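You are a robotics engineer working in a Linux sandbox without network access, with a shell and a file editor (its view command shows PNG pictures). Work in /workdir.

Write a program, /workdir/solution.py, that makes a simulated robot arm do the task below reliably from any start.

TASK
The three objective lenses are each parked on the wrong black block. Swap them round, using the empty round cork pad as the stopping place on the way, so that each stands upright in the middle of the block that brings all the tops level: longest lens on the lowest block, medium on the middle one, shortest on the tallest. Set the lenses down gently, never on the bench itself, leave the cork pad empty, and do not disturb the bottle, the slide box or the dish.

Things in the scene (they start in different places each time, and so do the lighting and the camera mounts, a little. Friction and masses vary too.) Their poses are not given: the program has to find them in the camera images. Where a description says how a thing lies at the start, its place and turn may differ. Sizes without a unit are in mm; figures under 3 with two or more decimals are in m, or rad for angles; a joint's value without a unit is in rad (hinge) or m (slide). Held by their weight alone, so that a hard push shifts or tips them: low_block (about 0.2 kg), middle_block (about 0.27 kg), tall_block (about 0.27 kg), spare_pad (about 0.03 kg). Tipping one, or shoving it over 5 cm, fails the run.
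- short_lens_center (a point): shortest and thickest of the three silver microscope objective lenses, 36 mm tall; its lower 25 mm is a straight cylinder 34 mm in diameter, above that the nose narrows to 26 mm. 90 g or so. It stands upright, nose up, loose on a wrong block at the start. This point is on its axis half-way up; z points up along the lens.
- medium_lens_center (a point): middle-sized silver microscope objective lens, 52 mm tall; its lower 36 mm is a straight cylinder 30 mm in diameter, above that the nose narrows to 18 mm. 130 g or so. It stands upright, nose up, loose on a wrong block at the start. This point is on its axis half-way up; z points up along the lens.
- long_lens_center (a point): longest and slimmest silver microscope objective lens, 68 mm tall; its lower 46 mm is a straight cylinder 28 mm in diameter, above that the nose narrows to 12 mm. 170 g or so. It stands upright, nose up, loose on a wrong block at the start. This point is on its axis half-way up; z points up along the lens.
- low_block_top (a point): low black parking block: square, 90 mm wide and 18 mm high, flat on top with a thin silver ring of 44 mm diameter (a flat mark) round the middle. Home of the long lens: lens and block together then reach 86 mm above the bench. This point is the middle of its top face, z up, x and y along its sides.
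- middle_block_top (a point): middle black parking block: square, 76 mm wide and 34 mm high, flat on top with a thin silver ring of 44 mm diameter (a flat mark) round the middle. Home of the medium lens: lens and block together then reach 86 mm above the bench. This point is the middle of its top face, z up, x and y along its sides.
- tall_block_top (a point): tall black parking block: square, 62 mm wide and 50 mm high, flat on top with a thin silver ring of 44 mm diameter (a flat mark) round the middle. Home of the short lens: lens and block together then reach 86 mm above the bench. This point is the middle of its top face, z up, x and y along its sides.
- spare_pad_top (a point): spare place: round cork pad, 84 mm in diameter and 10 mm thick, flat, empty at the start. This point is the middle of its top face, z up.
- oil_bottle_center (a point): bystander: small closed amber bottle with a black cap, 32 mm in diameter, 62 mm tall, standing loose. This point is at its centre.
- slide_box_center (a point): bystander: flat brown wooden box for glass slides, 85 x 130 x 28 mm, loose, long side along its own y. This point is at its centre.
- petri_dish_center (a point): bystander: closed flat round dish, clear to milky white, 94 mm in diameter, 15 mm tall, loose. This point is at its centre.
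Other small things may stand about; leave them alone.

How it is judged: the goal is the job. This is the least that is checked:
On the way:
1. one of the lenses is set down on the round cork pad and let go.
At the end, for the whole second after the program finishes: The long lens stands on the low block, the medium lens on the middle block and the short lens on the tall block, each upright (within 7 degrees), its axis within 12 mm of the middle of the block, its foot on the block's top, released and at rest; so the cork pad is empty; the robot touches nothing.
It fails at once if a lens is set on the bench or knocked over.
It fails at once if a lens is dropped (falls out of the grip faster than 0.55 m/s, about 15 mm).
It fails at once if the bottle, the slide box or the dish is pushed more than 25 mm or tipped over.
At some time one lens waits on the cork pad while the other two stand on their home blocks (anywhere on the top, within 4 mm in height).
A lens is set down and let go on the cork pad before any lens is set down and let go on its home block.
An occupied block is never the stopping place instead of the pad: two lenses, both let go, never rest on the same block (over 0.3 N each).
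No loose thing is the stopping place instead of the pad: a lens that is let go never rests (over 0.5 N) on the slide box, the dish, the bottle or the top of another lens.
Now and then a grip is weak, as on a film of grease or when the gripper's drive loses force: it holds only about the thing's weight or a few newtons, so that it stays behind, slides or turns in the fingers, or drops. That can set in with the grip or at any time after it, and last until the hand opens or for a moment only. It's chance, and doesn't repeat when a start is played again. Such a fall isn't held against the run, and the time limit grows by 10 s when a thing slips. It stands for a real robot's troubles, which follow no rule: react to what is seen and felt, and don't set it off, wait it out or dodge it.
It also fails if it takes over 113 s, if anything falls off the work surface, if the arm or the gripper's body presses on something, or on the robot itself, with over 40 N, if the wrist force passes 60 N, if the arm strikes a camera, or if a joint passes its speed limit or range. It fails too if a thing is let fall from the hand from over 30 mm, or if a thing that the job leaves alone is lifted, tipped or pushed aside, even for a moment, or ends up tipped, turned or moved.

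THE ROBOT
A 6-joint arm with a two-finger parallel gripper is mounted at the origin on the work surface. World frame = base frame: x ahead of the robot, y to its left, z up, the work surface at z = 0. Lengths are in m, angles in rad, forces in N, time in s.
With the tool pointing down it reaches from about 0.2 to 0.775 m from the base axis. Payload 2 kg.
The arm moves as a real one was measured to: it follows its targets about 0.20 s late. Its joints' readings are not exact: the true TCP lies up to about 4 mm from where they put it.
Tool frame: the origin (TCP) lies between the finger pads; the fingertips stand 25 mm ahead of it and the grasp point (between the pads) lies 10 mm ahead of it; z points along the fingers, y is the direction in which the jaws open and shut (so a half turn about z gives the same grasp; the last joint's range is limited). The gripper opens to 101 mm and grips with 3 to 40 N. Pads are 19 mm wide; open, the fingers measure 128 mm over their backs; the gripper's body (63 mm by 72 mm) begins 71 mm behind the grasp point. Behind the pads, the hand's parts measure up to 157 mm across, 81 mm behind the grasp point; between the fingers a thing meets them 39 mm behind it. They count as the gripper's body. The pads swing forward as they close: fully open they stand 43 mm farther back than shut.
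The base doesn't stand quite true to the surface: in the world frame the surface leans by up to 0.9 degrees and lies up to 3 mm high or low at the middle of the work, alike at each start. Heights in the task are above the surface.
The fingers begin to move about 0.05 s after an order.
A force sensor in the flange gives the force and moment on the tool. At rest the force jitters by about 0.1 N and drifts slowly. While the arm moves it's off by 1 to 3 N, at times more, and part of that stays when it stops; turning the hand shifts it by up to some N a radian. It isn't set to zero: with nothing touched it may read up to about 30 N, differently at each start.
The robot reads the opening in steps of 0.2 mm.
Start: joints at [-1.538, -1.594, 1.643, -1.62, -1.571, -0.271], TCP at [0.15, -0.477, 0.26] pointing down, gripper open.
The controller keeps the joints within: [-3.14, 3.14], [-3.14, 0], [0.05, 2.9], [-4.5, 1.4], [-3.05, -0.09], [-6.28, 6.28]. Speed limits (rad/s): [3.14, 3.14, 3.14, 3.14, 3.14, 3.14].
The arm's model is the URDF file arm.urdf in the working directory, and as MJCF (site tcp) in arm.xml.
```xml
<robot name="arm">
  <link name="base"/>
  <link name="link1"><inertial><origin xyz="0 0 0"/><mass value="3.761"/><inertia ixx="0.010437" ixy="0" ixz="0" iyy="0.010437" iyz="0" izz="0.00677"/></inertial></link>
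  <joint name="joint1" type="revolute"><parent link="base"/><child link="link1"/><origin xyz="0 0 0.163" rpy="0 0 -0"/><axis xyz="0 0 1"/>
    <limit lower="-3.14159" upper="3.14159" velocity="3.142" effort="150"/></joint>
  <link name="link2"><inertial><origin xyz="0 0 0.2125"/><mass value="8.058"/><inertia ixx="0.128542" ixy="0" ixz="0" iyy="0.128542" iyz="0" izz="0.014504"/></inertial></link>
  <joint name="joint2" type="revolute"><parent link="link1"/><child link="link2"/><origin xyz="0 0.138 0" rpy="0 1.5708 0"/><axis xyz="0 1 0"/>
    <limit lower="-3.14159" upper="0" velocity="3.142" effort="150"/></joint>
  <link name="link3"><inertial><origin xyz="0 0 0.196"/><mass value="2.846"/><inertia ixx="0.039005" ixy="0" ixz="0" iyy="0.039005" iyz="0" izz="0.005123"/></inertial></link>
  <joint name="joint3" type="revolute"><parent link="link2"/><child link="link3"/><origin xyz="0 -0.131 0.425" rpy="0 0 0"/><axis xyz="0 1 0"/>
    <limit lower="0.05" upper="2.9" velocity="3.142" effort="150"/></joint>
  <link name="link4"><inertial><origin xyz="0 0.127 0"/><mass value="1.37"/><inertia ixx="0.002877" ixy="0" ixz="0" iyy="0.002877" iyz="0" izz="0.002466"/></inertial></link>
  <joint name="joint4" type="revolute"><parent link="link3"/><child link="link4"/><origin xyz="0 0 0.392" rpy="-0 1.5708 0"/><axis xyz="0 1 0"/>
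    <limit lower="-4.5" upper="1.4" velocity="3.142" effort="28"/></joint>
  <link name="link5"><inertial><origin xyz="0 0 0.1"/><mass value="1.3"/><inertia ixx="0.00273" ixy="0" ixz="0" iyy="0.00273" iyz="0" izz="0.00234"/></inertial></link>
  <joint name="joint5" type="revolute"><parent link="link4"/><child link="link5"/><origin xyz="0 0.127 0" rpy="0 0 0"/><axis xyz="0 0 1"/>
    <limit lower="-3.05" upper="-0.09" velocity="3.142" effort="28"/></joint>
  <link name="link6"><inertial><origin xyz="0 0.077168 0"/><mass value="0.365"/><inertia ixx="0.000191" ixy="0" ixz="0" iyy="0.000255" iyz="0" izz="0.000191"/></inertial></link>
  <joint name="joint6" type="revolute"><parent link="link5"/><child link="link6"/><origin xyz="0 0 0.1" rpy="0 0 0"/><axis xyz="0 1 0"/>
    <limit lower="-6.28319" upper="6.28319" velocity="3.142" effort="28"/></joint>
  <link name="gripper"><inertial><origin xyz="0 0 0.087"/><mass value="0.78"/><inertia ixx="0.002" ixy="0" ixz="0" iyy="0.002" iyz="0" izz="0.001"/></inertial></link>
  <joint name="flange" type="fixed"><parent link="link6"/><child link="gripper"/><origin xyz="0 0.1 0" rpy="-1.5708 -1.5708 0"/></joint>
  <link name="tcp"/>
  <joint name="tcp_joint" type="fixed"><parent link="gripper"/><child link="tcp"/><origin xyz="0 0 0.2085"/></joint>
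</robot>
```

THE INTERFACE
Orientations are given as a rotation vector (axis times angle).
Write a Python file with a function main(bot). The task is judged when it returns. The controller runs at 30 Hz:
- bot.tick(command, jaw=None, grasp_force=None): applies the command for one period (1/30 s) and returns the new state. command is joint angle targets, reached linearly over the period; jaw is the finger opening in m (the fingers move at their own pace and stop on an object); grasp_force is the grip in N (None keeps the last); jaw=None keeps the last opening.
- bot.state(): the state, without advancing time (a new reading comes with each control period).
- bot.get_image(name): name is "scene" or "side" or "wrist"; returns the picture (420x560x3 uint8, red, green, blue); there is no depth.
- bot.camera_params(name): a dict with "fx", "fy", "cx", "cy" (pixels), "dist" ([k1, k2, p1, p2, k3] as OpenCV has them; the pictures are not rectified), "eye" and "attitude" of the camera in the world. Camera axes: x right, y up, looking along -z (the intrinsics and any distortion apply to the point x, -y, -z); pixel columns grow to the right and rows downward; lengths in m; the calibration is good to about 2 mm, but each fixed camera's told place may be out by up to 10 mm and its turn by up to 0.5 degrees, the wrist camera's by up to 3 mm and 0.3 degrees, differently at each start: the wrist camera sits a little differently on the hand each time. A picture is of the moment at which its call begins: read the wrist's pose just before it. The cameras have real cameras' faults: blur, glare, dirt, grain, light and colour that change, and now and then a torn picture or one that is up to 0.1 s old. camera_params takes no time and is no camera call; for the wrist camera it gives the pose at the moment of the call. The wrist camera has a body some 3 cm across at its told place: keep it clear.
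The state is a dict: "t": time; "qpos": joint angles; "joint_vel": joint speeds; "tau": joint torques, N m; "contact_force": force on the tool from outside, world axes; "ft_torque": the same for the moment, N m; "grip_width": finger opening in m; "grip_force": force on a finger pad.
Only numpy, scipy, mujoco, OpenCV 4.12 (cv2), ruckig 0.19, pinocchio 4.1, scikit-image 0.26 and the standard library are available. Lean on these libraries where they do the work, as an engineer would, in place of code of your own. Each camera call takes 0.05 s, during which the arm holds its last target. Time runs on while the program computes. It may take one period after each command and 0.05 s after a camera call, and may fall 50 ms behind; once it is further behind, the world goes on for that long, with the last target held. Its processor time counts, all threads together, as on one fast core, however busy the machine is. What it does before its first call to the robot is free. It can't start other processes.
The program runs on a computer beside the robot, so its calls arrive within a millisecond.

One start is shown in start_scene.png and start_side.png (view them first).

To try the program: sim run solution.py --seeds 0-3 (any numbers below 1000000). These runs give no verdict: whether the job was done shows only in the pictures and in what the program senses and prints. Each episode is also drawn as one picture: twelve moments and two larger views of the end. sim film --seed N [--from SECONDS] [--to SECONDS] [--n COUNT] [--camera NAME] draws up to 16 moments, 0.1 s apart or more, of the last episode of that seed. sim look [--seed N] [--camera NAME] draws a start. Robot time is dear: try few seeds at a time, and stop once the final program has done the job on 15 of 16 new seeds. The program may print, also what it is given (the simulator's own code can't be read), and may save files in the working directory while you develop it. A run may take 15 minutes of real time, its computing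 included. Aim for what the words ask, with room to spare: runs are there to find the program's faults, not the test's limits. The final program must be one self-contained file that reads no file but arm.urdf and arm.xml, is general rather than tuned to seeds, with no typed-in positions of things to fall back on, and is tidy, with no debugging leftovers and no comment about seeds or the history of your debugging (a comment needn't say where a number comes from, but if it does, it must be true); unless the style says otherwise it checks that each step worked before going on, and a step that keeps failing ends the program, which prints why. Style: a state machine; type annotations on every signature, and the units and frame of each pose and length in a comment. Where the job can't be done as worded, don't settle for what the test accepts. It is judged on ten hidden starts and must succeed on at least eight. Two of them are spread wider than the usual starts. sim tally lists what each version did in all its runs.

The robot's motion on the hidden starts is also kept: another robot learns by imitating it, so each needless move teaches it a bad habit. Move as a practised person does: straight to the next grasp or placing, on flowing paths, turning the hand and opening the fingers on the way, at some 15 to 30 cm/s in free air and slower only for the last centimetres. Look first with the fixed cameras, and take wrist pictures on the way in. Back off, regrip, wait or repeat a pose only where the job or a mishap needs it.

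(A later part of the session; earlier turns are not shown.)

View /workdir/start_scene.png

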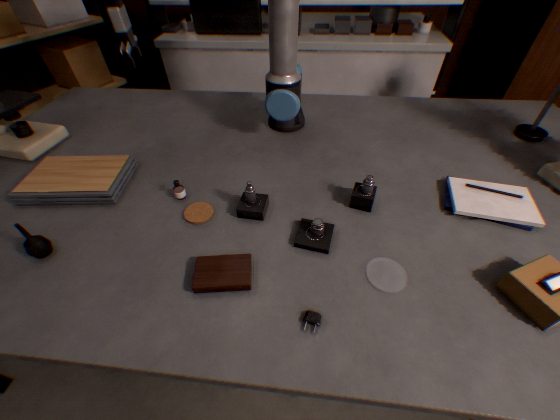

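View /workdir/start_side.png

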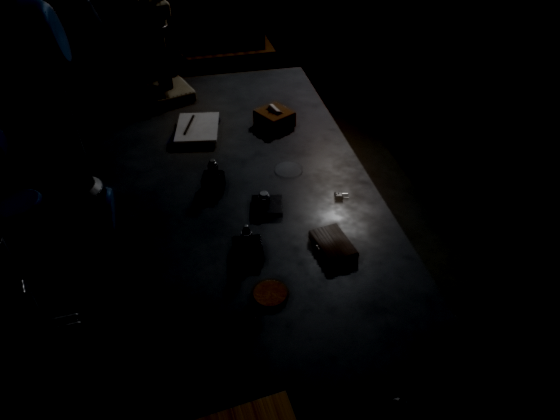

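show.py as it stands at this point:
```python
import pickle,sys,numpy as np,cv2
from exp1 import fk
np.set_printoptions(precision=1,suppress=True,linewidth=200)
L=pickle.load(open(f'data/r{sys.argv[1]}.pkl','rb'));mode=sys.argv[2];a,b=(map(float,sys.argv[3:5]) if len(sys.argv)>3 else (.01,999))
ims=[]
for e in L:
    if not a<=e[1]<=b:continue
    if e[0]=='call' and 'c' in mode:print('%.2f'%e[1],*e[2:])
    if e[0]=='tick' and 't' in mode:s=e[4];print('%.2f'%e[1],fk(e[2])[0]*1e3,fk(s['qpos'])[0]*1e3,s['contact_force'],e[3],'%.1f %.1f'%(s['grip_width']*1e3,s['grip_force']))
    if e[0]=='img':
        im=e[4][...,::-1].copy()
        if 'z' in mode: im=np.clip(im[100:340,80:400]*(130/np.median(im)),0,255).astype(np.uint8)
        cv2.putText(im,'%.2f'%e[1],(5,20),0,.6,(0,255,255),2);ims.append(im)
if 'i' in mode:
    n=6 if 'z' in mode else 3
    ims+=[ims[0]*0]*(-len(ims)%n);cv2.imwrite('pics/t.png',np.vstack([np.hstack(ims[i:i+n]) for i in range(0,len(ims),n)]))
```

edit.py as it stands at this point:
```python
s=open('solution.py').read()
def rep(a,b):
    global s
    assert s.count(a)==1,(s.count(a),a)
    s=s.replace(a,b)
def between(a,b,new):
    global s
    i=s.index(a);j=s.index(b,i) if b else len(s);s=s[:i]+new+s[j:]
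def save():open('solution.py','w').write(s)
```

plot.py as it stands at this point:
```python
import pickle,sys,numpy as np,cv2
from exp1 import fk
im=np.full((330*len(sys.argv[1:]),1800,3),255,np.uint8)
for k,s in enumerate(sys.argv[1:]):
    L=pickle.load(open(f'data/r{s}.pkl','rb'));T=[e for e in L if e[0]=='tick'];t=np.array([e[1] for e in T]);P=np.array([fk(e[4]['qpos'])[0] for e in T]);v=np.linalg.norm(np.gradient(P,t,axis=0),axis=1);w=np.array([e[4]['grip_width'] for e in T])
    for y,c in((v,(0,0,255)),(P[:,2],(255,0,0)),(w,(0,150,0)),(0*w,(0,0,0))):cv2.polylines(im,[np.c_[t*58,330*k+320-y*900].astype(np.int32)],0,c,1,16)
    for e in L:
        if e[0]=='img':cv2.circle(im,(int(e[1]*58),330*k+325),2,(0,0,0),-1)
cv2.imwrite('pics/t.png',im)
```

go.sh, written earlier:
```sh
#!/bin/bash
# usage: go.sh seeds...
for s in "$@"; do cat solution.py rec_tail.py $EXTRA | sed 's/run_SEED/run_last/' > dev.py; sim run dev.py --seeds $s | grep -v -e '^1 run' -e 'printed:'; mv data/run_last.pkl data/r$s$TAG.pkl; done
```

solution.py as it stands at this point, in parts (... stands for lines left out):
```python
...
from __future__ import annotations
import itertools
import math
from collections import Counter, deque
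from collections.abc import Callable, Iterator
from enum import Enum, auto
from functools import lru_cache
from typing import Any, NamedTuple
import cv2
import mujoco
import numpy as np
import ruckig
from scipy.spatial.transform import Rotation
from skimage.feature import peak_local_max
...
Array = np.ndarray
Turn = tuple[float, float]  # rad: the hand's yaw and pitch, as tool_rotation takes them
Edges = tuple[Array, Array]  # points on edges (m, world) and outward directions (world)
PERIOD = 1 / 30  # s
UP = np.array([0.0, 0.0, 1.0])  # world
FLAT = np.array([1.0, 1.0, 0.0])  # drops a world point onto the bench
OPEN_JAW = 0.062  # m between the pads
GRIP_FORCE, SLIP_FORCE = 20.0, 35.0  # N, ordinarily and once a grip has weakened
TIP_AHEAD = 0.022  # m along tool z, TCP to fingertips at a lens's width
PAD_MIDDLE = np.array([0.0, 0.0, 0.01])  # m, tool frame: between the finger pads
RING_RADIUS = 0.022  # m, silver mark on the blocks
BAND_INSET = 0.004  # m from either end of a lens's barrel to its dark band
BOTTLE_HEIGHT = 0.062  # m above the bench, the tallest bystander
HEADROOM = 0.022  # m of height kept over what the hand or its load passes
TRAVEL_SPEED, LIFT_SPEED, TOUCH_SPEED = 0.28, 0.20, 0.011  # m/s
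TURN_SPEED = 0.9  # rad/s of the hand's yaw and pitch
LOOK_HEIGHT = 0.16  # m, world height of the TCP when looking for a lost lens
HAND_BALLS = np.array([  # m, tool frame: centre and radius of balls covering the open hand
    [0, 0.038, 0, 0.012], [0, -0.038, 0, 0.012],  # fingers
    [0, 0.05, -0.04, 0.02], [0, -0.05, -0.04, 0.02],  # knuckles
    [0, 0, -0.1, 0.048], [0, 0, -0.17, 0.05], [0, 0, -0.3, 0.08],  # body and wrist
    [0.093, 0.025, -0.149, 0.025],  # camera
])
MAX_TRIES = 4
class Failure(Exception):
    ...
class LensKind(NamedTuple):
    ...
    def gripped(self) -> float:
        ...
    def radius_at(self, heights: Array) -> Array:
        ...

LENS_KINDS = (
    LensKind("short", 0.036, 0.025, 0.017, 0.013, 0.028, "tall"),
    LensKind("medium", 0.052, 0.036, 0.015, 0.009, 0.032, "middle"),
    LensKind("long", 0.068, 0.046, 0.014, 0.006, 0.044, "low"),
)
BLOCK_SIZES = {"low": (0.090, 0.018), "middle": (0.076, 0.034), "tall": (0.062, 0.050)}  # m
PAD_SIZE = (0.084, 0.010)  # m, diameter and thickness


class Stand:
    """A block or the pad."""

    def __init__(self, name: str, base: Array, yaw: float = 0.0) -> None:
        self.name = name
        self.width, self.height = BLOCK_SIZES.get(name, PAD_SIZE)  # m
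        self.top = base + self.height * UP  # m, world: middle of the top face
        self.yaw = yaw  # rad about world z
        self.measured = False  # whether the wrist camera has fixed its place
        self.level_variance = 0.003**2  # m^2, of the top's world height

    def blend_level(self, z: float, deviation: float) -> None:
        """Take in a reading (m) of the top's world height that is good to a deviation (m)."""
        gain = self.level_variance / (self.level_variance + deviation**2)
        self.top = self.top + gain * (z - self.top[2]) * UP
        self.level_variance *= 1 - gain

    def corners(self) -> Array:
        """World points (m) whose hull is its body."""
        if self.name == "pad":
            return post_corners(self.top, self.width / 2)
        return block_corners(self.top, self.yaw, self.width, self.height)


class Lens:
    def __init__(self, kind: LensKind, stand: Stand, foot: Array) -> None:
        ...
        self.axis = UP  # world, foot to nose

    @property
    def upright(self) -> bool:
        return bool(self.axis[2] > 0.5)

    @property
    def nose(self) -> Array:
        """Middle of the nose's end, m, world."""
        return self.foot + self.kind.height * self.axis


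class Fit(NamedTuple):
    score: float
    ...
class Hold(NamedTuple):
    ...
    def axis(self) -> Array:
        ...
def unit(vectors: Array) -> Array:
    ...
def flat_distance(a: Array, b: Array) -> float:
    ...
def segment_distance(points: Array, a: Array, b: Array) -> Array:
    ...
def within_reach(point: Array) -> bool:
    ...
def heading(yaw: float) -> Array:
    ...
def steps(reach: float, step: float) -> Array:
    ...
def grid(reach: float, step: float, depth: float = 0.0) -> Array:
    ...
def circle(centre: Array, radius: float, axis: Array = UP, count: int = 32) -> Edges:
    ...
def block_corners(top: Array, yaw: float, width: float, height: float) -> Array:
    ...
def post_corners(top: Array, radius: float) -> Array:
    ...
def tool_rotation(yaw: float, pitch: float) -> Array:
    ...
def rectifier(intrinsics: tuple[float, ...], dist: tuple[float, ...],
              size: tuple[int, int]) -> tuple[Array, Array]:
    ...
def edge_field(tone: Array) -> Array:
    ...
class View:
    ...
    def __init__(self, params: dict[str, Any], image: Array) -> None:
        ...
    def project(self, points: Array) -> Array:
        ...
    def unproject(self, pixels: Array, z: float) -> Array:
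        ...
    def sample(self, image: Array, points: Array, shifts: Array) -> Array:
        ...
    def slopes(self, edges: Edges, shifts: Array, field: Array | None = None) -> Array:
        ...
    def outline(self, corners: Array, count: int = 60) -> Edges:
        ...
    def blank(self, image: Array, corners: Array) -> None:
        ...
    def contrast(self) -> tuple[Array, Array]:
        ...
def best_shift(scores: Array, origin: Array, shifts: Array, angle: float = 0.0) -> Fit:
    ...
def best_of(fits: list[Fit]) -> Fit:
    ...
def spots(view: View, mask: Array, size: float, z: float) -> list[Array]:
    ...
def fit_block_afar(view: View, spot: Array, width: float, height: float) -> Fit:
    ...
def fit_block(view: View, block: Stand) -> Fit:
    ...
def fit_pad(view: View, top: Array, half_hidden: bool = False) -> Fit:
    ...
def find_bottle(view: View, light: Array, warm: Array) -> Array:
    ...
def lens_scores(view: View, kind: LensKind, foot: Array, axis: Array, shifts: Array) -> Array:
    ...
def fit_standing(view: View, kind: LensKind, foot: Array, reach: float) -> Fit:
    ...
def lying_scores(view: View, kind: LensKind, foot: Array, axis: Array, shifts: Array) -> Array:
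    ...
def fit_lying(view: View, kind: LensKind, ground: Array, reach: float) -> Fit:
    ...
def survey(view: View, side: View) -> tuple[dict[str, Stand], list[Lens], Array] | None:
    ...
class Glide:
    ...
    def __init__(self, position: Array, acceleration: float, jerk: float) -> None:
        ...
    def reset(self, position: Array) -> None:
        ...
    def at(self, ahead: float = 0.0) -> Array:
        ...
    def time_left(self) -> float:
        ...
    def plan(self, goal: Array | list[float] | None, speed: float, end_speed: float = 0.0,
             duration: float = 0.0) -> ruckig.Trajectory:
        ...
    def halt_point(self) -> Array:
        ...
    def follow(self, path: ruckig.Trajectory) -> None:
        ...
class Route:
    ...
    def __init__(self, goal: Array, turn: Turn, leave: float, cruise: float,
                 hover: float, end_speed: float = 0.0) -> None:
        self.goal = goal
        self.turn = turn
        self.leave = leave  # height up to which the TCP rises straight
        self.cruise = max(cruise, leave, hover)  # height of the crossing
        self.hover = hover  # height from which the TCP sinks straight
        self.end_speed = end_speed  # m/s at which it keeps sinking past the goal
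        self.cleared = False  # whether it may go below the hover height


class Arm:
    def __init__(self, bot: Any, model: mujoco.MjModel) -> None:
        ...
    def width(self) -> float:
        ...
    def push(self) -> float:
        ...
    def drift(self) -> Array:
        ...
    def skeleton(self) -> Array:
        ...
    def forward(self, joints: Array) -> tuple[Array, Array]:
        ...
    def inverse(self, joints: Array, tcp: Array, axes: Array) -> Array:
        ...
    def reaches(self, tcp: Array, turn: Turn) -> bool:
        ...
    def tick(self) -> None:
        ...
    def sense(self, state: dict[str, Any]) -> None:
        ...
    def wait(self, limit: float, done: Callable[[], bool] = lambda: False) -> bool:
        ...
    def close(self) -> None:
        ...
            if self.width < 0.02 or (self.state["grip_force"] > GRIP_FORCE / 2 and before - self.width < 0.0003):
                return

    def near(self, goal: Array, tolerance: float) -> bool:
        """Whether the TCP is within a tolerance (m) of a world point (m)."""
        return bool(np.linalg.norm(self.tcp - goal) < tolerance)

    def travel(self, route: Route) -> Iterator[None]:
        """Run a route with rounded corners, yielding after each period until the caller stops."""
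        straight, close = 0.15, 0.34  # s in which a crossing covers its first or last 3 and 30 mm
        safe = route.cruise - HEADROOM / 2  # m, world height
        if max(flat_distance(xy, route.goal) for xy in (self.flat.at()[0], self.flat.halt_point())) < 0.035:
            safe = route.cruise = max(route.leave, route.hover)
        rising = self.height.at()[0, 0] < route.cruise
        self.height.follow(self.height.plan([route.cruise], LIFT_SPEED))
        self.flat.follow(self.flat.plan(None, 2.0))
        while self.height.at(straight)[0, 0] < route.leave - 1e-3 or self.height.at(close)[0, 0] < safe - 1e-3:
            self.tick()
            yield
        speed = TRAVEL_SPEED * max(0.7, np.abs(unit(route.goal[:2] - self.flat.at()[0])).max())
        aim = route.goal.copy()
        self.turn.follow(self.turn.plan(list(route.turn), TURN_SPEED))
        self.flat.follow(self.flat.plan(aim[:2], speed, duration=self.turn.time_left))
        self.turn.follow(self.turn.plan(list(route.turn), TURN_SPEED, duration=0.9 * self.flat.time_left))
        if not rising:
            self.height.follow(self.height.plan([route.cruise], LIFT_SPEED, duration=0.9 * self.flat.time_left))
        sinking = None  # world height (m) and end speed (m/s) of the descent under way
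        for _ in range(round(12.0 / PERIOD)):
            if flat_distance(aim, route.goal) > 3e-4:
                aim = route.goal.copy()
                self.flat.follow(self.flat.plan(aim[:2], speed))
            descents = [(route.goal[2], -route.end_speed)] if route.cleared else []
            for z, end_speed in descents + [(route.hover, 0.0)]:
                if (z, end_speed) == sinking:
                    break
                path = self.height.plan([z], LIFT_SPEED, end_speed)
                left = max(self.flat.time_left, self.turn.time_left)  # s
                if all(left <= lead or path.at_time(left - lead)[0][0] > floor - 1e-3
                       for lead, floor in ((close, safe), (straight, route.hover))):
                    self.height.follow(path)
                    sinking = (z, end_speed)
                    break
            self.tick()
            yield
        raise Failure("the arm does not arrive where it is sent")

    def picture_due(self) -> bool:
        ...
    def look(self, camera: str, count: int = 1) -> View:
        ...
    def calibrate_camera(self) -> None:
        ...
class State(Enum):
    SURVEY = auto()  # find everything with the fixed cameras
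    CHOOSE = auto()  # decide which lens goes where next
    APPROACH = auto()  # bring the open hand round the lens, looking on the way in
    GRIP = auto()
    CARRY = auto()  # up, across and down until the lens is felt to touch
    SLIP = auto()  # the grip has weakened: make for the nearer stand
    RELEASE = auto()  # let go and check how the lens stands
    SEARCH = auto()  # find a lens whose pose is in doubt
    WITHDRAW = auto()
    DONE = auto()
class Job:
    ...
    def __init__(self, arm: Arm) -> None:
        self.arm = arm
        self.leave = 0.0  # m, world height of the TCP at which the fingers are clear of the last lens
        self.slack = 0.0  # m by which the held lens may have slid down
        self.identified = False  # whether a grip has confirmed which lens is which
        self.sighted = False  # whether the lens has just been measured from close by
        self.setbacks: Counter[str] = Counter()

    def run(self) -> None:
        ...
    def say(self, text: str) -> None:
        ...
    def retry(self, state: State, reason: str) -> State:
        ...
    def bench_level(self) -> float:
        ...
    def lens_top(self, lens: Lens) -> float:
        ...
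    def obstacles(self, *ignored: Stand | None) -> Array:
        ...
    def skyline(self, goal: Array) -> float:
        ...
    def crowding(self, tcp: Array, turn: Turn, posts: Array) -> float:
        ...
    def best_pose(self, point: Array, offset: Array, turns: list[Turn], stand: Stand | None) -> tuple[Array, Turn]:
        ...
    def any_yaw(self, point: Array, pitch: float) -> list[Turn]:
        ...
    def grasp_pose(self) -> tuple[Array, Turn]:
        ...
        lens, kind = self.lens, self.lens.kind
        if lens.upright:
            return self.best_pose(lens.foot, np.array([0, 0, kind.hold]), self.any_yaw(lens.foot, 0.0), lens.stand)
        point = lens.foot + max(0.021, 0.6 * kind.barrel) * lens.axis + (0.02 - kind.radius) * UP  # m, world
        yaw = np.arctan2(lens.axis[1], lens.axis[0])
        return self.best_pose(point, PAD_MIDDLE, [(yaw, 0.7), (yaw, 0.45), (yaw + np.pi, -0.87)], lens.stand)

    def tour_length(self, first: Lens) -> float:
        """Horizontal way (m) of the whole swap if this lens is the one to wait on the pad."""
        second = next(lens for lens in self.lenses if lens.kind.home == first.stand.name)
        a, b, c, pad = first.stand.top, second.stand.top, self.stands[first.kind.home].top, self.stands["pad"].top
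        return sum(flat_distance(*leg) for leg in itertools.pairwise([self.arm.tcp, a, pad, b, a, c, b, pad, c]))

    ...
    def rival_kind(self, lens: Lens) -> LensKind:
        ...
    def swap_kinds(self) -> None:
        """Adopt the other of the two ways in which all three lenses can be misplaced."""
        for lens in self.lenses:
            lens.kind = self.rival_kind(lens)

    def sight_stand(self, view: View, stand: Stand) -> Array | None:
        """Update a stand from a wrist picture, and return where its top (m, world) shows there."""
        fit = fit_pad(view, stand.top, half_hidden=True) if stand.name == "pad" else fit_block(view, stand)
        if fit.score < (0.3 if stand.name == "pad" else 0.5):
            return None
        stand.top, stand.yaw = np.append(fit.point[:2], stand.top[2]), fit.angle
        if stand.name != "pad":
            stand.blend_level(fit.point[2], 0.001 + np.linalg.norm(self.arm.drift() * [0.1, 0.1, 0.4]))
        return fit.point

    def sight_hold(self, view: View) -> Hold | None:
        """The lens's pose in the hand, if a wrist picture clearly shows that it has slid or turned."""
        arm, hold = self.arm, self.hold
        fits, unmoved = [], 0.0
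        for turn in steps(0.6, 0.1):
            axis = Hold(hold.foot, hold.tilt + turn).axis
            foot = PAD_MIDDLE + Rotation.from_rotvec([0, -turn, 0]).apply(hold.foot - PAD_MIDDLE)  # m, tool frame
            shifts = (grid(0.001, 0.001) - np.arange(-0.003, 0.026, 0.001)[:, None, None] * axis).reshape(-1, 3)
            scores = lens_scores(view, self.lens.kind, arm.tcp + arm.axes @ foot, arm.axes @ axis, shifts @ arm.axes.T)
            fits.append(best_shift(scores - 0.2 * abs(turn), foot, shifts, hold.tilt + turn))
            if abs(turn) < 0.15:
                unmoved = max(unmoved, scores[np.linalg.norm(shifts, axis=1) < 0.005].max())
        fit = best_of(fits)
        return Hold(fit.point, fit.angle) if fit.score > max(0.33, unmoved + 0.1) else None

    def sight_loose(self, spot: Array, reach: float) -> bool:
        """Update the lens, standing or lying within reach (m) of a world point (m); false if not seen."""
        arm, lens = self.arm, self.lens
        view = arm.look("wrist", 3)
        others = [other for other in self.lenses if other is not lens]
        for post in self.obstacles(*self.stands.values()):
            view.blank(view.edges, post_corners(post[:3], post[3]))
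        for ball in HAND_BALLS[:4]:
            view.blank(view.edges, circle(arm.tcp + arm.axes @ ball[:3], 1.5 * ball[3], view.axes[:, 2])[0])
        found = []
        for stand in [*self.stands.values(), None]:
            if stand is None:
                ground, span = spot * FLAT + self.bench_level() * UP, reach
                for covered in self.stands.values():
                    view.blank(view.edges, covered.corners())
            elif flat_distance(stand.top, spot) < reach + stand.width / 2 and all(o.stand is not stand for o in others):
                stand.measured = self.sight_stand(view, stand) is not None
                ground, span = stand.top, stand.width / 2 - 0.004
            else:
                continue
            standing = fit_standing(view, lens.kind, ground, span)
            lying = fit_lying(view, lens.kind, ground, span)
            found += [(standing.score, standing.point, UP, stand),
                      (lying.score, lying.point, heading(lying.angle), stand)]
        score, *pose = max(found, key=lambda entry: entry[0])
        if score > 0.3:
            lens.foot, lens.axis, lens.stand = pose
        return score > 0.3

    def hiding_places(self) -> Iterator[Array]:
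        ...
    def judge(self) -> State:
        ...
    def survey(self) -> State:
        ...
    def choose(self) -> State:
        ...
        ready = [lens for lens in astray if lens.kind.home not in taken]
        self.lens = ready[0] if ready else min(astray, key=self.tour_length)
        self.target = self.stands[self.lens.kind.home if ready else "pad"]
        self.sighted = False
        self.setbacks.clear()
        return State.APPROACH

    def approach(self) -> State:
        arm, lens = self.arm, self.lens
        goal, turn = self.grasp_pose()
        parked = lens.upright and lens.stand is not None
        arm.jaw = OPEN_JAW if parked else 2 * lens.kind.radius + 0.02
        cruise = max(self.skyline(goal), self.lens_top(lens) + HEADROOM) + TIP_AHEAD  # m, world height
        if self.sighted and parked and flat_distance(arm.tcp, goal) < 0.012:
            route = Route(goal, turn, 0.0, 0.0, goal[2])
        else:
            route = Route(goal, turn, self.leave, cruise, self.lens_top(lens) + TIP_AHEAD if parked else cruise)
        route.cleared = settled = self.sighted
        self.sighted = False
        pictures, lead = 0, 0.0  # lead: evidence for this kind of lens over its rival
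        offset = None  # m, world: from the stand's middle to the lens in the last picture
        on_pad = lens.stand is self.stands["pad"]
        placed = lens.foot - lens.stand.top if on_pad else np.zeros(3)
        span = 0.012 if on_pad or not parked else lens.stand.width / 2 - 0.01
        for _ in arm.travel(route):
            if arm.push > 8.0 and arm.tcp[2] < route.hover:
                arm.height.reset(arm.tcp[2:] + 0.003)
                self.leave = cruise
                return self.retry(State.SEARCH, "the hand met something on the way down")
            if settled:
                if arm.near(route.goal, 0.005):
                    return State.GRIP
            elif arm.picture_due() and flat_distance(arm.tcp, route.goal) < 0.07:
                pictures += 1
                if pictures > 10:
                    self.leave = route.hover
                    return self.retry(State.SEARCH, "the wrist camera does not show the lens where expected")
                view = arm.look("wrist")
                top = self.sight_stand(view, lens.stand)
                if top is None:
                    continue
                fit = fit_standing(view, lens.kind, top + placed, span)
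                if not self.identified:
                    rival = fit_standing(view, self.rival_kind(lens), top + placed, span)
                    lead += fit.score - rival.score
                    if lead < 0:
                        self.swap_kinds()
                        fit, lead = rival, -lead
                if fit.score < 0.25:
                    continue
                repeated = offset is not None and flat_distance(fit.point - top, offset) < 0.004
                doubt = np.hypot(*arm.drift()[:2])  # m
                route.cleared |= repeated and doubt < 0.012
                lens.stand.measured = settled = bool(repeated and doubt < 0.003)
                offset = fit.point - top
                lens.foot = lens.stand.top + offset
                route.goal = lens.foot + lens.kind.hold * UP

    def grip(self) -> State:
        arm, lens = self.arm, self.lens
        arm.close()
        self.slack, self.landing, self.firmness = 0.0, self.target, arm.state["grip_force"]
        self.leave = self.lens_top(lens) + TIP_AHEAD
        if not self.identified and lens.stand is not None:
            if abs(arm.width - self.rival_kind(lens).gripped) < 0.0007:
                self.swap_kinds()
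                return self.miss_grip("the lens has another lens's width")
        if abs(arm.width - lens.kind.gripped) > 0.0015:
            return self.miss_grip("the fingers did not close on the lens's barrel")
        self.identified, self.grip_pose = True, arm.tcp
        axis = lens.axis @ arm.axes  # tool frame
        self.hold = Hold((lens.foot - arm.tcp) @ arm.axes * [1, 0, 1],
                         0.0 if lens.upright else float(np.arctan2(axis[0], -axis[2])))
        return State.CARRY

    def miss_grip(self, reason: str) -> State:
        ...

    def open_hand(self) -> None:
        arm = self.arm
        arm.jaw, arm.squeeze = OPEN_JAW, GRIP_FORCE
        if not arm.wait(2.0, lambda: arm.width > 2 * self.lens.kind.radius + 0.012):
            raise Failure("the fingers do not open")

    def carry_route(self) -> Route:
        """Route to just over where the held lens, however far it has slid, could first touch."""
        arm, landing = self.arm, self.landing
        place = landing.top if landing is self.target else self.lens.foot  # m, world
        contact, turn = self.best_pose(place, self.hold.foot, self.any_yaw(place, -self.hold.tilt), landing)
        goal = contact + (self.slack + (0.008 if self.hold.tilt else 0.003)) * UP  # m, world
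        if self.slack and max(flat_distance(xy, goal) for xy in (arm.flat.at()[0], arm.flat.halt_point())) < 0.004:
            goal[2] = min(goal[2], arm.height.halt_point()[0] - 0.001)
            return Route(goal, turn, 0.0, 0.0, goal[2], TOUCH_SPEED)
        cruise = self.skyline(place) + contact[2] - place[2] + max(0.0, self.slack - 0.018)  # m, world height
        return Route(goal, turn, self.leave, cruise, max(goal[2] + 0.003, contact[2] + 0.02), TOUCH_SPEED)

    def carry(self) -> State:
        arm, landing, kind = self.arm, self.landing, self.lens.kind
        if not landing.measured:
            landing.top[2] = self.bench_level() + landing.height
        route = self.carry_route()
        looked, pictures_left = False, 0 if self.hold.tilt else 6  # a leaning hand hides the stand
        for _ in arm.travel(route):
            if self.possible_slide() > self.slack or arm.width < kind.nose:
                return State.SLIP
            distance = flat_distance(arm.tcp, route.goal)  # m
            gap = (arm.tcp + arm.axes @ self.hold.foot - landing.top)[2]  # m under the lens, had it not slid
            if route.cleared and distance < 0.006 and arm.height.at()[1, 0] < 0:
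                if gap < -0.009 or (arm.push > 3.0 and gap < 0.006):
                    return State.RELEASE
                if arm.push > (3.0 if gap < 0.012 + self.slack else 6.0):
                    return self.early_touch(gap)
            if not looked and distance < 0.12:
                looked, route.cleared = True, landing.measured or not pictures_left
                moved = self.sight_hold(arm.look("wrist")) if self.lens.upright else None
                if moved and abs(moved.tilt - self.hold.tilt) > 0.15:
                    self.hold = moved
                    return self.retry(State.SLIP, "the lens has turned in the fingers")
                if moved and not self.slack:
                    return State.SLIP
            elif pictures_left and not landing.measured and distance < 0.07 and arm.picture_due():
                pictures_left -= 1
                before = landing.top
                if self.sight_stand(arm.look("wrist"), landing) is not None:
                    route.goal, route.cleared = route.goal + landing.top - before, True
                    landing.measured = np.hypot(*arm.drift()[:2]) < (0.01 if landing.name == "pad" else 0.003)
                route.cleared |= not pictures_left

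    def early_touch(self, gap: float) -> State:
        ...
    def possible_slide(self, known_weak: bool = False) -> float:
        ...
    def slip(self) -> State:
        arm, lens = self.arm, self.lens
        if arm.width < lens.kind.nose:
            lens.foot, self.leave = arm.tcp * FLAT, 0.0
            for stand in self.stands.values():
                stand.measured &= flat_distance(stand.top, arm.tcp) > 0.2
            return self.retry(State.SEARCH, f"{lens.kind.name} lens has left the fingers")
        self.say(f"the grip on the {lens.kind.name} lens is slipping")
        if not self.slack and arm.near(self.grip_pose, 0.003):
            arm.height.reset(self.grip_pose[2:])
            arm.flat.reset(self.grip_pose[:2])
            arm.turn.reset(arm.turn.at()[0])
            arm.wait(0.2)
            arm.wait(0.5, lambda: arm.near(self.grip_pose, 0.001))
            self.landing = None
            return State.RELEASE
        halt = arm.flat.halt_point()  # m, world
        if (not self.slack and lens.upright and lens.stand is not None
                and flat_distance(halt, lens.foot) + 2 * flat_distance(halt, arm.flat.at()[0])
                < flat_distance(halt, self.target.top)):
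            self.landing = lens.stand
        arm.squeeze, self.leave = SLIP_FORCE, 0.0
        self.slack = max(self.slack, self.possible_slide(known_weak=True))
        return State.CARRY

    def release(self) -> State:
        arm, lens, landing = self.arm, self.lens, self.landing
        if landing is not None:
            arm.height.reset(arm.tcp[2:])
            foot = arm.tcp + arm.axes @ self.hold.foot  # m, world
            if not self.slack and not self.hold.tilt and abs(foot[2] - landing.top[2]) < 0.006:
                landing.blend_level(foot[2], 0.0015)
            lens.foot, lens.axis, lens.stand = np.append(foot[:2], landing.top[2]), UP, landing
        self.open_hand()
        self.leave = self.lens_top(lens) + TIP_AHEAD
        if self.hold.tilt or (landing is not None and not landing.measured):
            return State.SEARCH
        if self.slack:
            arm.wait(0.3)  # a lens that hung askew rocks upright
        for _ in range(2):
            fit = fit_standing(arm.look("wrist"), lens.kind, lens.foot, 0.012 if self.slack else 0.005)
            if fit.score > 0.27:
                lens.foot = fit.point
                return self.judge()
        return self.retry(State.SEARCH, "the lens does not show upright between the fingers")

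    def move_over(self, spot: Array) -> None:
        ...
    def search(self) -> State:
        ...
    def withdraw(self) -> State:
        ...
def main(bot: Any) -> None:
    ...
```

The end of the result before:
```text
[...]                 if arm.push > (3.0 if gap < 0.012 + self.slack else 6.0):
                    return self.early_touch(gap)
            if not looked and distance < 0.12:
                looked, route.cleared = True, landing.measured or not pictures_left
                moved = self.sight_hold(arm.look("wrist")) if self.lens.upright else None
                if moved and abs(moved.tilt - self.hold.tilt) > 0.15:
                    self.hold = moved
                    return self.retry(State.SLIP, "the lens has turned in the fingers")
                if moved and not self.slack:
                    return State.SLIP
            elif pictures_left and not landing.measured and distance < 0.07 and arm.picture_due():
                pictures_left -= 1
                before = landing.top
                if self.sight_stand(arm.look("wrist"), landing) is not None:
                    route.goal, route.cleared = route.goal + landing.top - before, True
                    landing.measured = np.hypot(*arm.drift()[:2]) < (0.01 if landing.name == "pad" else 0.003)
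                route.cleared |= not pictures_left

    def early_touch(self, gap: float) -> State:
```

```bash
cd /workdir; python show.py 34 c 16 23; python show.py 34 t 21.6 21.9; python - <<'E'
from edit import *
between("        self.level_variance = 0.003**2","    def corners",'''        self.covariance = ROUGH_PLACE.copy()  # m^2, world, of the top

    def blend(self, top: Array, noise: Array) -> None:
        """Take in a reading of the top (m, world) that has a covariance (m^2)."""
        gain = self.covariance @ np.linalg.inv(self.covariance + noise)
        self.top = self.top + gain @ (top - self.top)
        self.covariance = 1.5 * (np.eye(3) - gain) @ self.covariance  # older readings fade

    def doubt(self) -> None:
        """Treat the place as only roughly known again."""
        self.measured, self.covariance = False, ROUGH_PLACE.copy()

''')
rep("PAD_SIZE = (0.084, 0.010)  # m, diameter and thickness\n","PAD_SIZE = (0.084, 0.010)  # m, diameter and thickness\nROUGH_PLACE = np.diag([0.01, 0.01, 0.003]) ** 2  # m^2, world: covariance of a fixed camera's reading\n")
rep('''        stand.top, stand.yaw = np.append(fit.point[:2], stand.top[2]), fit.angle
        if stand.name != "pad":
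            stand.blend_level(fit.point[2], 0.001 + np.linalg.norm(self.arm.drift() * [0.1, 0.1, 0.4]))
''','''        drift = self.arm.drift()  # m, world: a late picture errs along it
        blur = (0.0007 + 0.08 * np.linalg.norm(drift)) * np.array([1.0, 1.0, 2.0])  # m
        noise = np.diag(blur**2) + np.outer(0.4 * drift, 0.4 * drift)  # m^2
        if stand.name == "pad":
            noise[2, 2] = 1.0  # its fit says nothing of the height
        stand.blend(fit.point, noise)
        stand.yaw = fit.angle
''')
rep("landing.blend_level(foot[2], 0.0015)","landing.blend(foot, np.diag([1.0, 1.0, 0.0015**2]))  # the touch tells its height")
rep('''                stand.measured &= flat_distance(stand.top, arm.tcp) > 0.2
''','''                if flat_distance(stand.top, arm.tcp) < 0.2:
                    stand.doubt()
''')
rep("                stand.measured = self.sight_stand(view, stand) is not None\n","                stand.doubt()\n                stand.measured = self.sight_stand(view, stand) is not None\n")
rep('''                left = max(self.flat.time_left, self.turn.time_left)  # s
                if all(left <= lead or path.at_time(left - lead)[0][0] > floor - 1e-3
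                       for lead, floor in ((close, safe), (straight, route.hover))):
''','''                if self.in_funnel(path, aim, [(0.03, safe), (0.005, route.hover)]):
''')
rep('''    def travel(self''','''    def in_funnel(self, descent: ruckig.Trajectory, goal: Array, floors: list[tuple[float, float]]) -> bool:
        """Whether a descent stays over each world height (m) while that far (m) from a world goal (m)."""
        for t in np.arange(0.0, max(self.flat.time_left, self.turn.time_left), PERIOD):
            away = np.inf if t < self.turn.time_left - 0.25 else flat_distance(self.flat.at(t)[0], goal)  # m
            if any(away > radius and descent.at_time(t)[0][0] < floor - 1e-3 for radius, floor in floors):
                return False
        return True

    def travel(self''')
rep('''    def sight_hold(''','''    def sight_parked(self) -> Array | None:
        """World offset (m) of the lens from the middle of its stand, from a wrist picture."""
        lens, stand = self.lens, self.lens.stand
        if stand.name == "pad":
            expected, span = (lens.foot - stand.top) * FLAT, 0.01  # m
        else:
            expected, span = np.zeros(3), stand.width / 2 - 0.01
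        view = self.arm.look("wrist")
        top = self.sight_stand(view, stand)
        if top is None:
            return None
        fit = fit_standing(view, lens.kind, top + expected, span)
        if not self.identified:
            rival = fit_standing(view, self.rival_kind(lens), top + expected, span)
            self.lead += fit.score - rival.score
            if self.lead < 0:
                self.swap_kinds()
                fit = rival
        return fit.point - top if fit.score > 0.25 else None

    def sight_hold(''')
rep('''            lens.kind = self.rival_kind(lens)
''','''            lens.kind = self.rival_kind(lens)
        self.lead = abs(self.lead)
''')
rep('''        self.sighted = False  # whether''','''        self.lead = 0.0  # until then, the pictures' evidence for the present guess
        self.sighted = False  # whether''')
between("    def approach(self)","    def grip(self)",'''    def approach(self) -> State:
        arm, lens = self.arm, self.lens
        arm.jaw = OPEN_JAW if lens.parked else 2 * lens.kind.radius + 0.02
        route = self.approach_route()
        route.cleared = settled = self.sighted
        self.sighted = False
        pictures = 0
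        for _ in arm.travel(route):
            if arm.push > 8.0 and arm.tcp[2] < route.hover:
                arm.height.reset(arm.tcp[2:] + 0.003)
                self.leave = route.hover
                return self.retry(State.SEARCH, "the hand met something on the way down")
            if settled:
                if arm.near(route.goal, 0.005) and flat_distance(arm.tcp, route.goal) < 0.002:
                    return State.GRIP
            elif arm.picture_due() and flat_distance(arm.tcp, route.goal) < 0.13:
                pictures += 1
                if pictures > 12:
                    self.leave = route.hover
                    return self.retry(State.SEARCH, "the wrist camera does not show the lens where expected")
                before, offset = lens.foot - lens.stand.top, self.sight_parked()  # m, world
                if offset is None:
                    lens.foot = lens.stand.top + before
                else:
                    lens.foot = lens.stand.top + offset
                    if flat_distance(offset, before) < 0.005:
                        lateness = np.hypot(*arm.drift()[:2])  # m
                        route.cleared |= lateness < 0.022
                        lens.stand.measured = settled = lateness < 0.004
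                route.goal = lens.foot + lens.kind.hold * UP

''')
import edit
i=edit.s.index("    def carry_route");j=edit.s.index("    def carry(self)");cr=edit.s[i:j];edit.s=edit.s[:i]+edit.s[j:]
rep("    def tour_length",'''    def approach_route(self) -> Route:
        """Route to the grasp: over the top, or direct if the fingers are already round the lens."""
        lens = self.lens
        goal, turn = self.grasp_pose()
        if self.sighted and lens.parked and flat_distance(self.arm.tcp, goal) < 0.012:
            return Route(goal, turn, 0.0, 0.0, goal[2])
        cruise = max(self.skyline(goal), self.lens_top(lens) + HEADROOM) + TIP_AHEAD  # m, world height
        return Route(goal, turn, self.leave, cruise, self.lens_top(lens) + TIP_AHEAD if lens.parked else cruise)

'''+cr+"    def tour_length")
rep("self.cruise = max(cruise, leave, hover)","self.cruise = max(cruise, leave + HEADROOM, hover)")
rep('''    @property
    def nose(self) -> Array:''','''    @property
    def parked(self) -> bool:
        return self.upright and self.stand is not None

    @property
    def nose(self) -> Array:''')
save()
E
./go.sh 36 37 38 | grep -v drawn; python plot.py 36 37 38
```

View /workdir/pics/t.png

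```text
16.33 fit_block ['low'] [0.58, [634.7, 196.2, 16.5], 0.17]
16.33 fit_standing ['short'] [0.48, [646.7, 209.0, 16.5], 0.0]
16.55 fit_block ['low'] [0.65, [635.0, 196.7, 16.7], 0.15]
16.55 fit_standing ['short'] [0.52, [648.2, 216.3, 16.7], 0.0]
16.77 fit_block ['low'] [0.79, [635.9, 198.2, 17.3], 0.17]
16.77 fit_standing ['short'] [0.42, [647.9, 217.4, 17.3], 0.0]
16.98 fit_block ['low'] [0.82, [635.2, 198.9, 14.3], 0.15]
16.98 fit_standing ['short'] [0.43, [647.2, 218.1, 14.3], 0.0]
17.60 approach [] State.GRIP
17.93 grip [] State.CARRY
18.63 sight_hold [] [[-4.2, -1.0, 50.3], 0.1]
18.63 carry [] State.SLIP
18.63 slip [] State.CARRY
18.72 sight_hold [] None
21.87 carry [] State.RELEASE
22.33 fit_standing ['short'] [0.38, [508.2, 216.4, 47.8], 0.0]
22.33 release [] State.CHOOSE
22.33 choose [] State.APPROACH
21.60 [505.6 215.3  77.2] [505.5 215.2  79.3] [-21.3   9.9  17. ] 0.0 32.3 38.9
21.63 [505.6 215.3  76.8] [505.5 215.3  78.9] [-21.3   9.8  17. ] 0.0 32.3 38.9
21.67 [505.6 215.3  76.5] [505.5 215.2  78.5] [-21.5   9.6  17.2] 0.0 32.3 38.9
21.70 [505.6 215.3  76.1] [505.5 215.3  78.2] [-21.3   9.9  16.9] 0.0 32.3 38.9
21.73 [505.6 215.3  75.7] [505.5 215.3  77.8] [-21.6   9.9  16.8] 0.0 32.3 38.9
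21.77 [505.6 215.3  75.4] [505.5 215.3  77.4] [-21.9   9.8  16.9] 0.0 32.3 38.9
21.80 [505.6 215.3  75. ] [505.5 215.3  77.1] [-21.5   9.9  17.2] 0.0 32.3 38.9
21.83 [505.6 215.3  74.6] [505.5 215.3  76.7] [-21.4   9.8  17.2] 0.0 32.3 38.9
21.87 [505.6 215.3  74.3] [505.5 215.3  76.4] [-23.7   9.2  25.2] 0.0 32.3 39.8
21.90 [505.6 215.3  76.4] [505.7 215.3  76.2] [-23.8   9.3  26.9] 0.062 32.7 31.7
seed 36: ran (25.85 s, 0.12 s of it while the program computed)
  peaks (forces smoothed over 0.04 s; joint_speed as a share of its limit): {'wrist_N': 13.17, 'joint_speed': 0.2}
      6.8 s  long lens stands on pad, 1.8 mm from the middle
     11.8 s  medium lens stands on middle, 0.9 mm from the middle
     18.8 s  short lens stands on tall, 1.0 mm from the middle
     23.6 s  long lens stands on low, 2.1 mm from the middle
     24.6 s  all three lenses are home
seed 37: ran (29.39 s, 0.14 s of it while the program computed)
  peaks (forces smoothed over 0.04 s; joint_speed as a share of its limit): {'wrist_N': 11.03, 'joint_speed': 0.23}
      6.7 s  medium lens stands on pad, 1.3 mm from the middle
     11.1 s  the grip on the short lens is slipping
     14.4 s  short lens stands on tall, 1.0 mm from the middle
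     21.6 s  long lens stands on low, 0.9 mm from the middle
     27.2 s  medium lens stands on middle, 0.3 mm from the middle
     28.1 s  all three lenses are home
seed 38: ran (25.43 s, 0.1 s of it while the program computed)
  peaks (forces smoothed over 0.04 s; joint_speed as a share of its limit): {'wrist_N': 14.14, 'joint_speed': 0.22}
      6.7 s  medium lens stands on pad, 1.2 mm from the middle
     13.0 s  short lens stands on tall, 1.2 mm from the middle
     18.1 s  long lens stands on low, 0.4 mm from the middle
     23.2 s  medium lens stands on middle, 1.3 mm from the middle
     24.1 s  all three lenses are home
```

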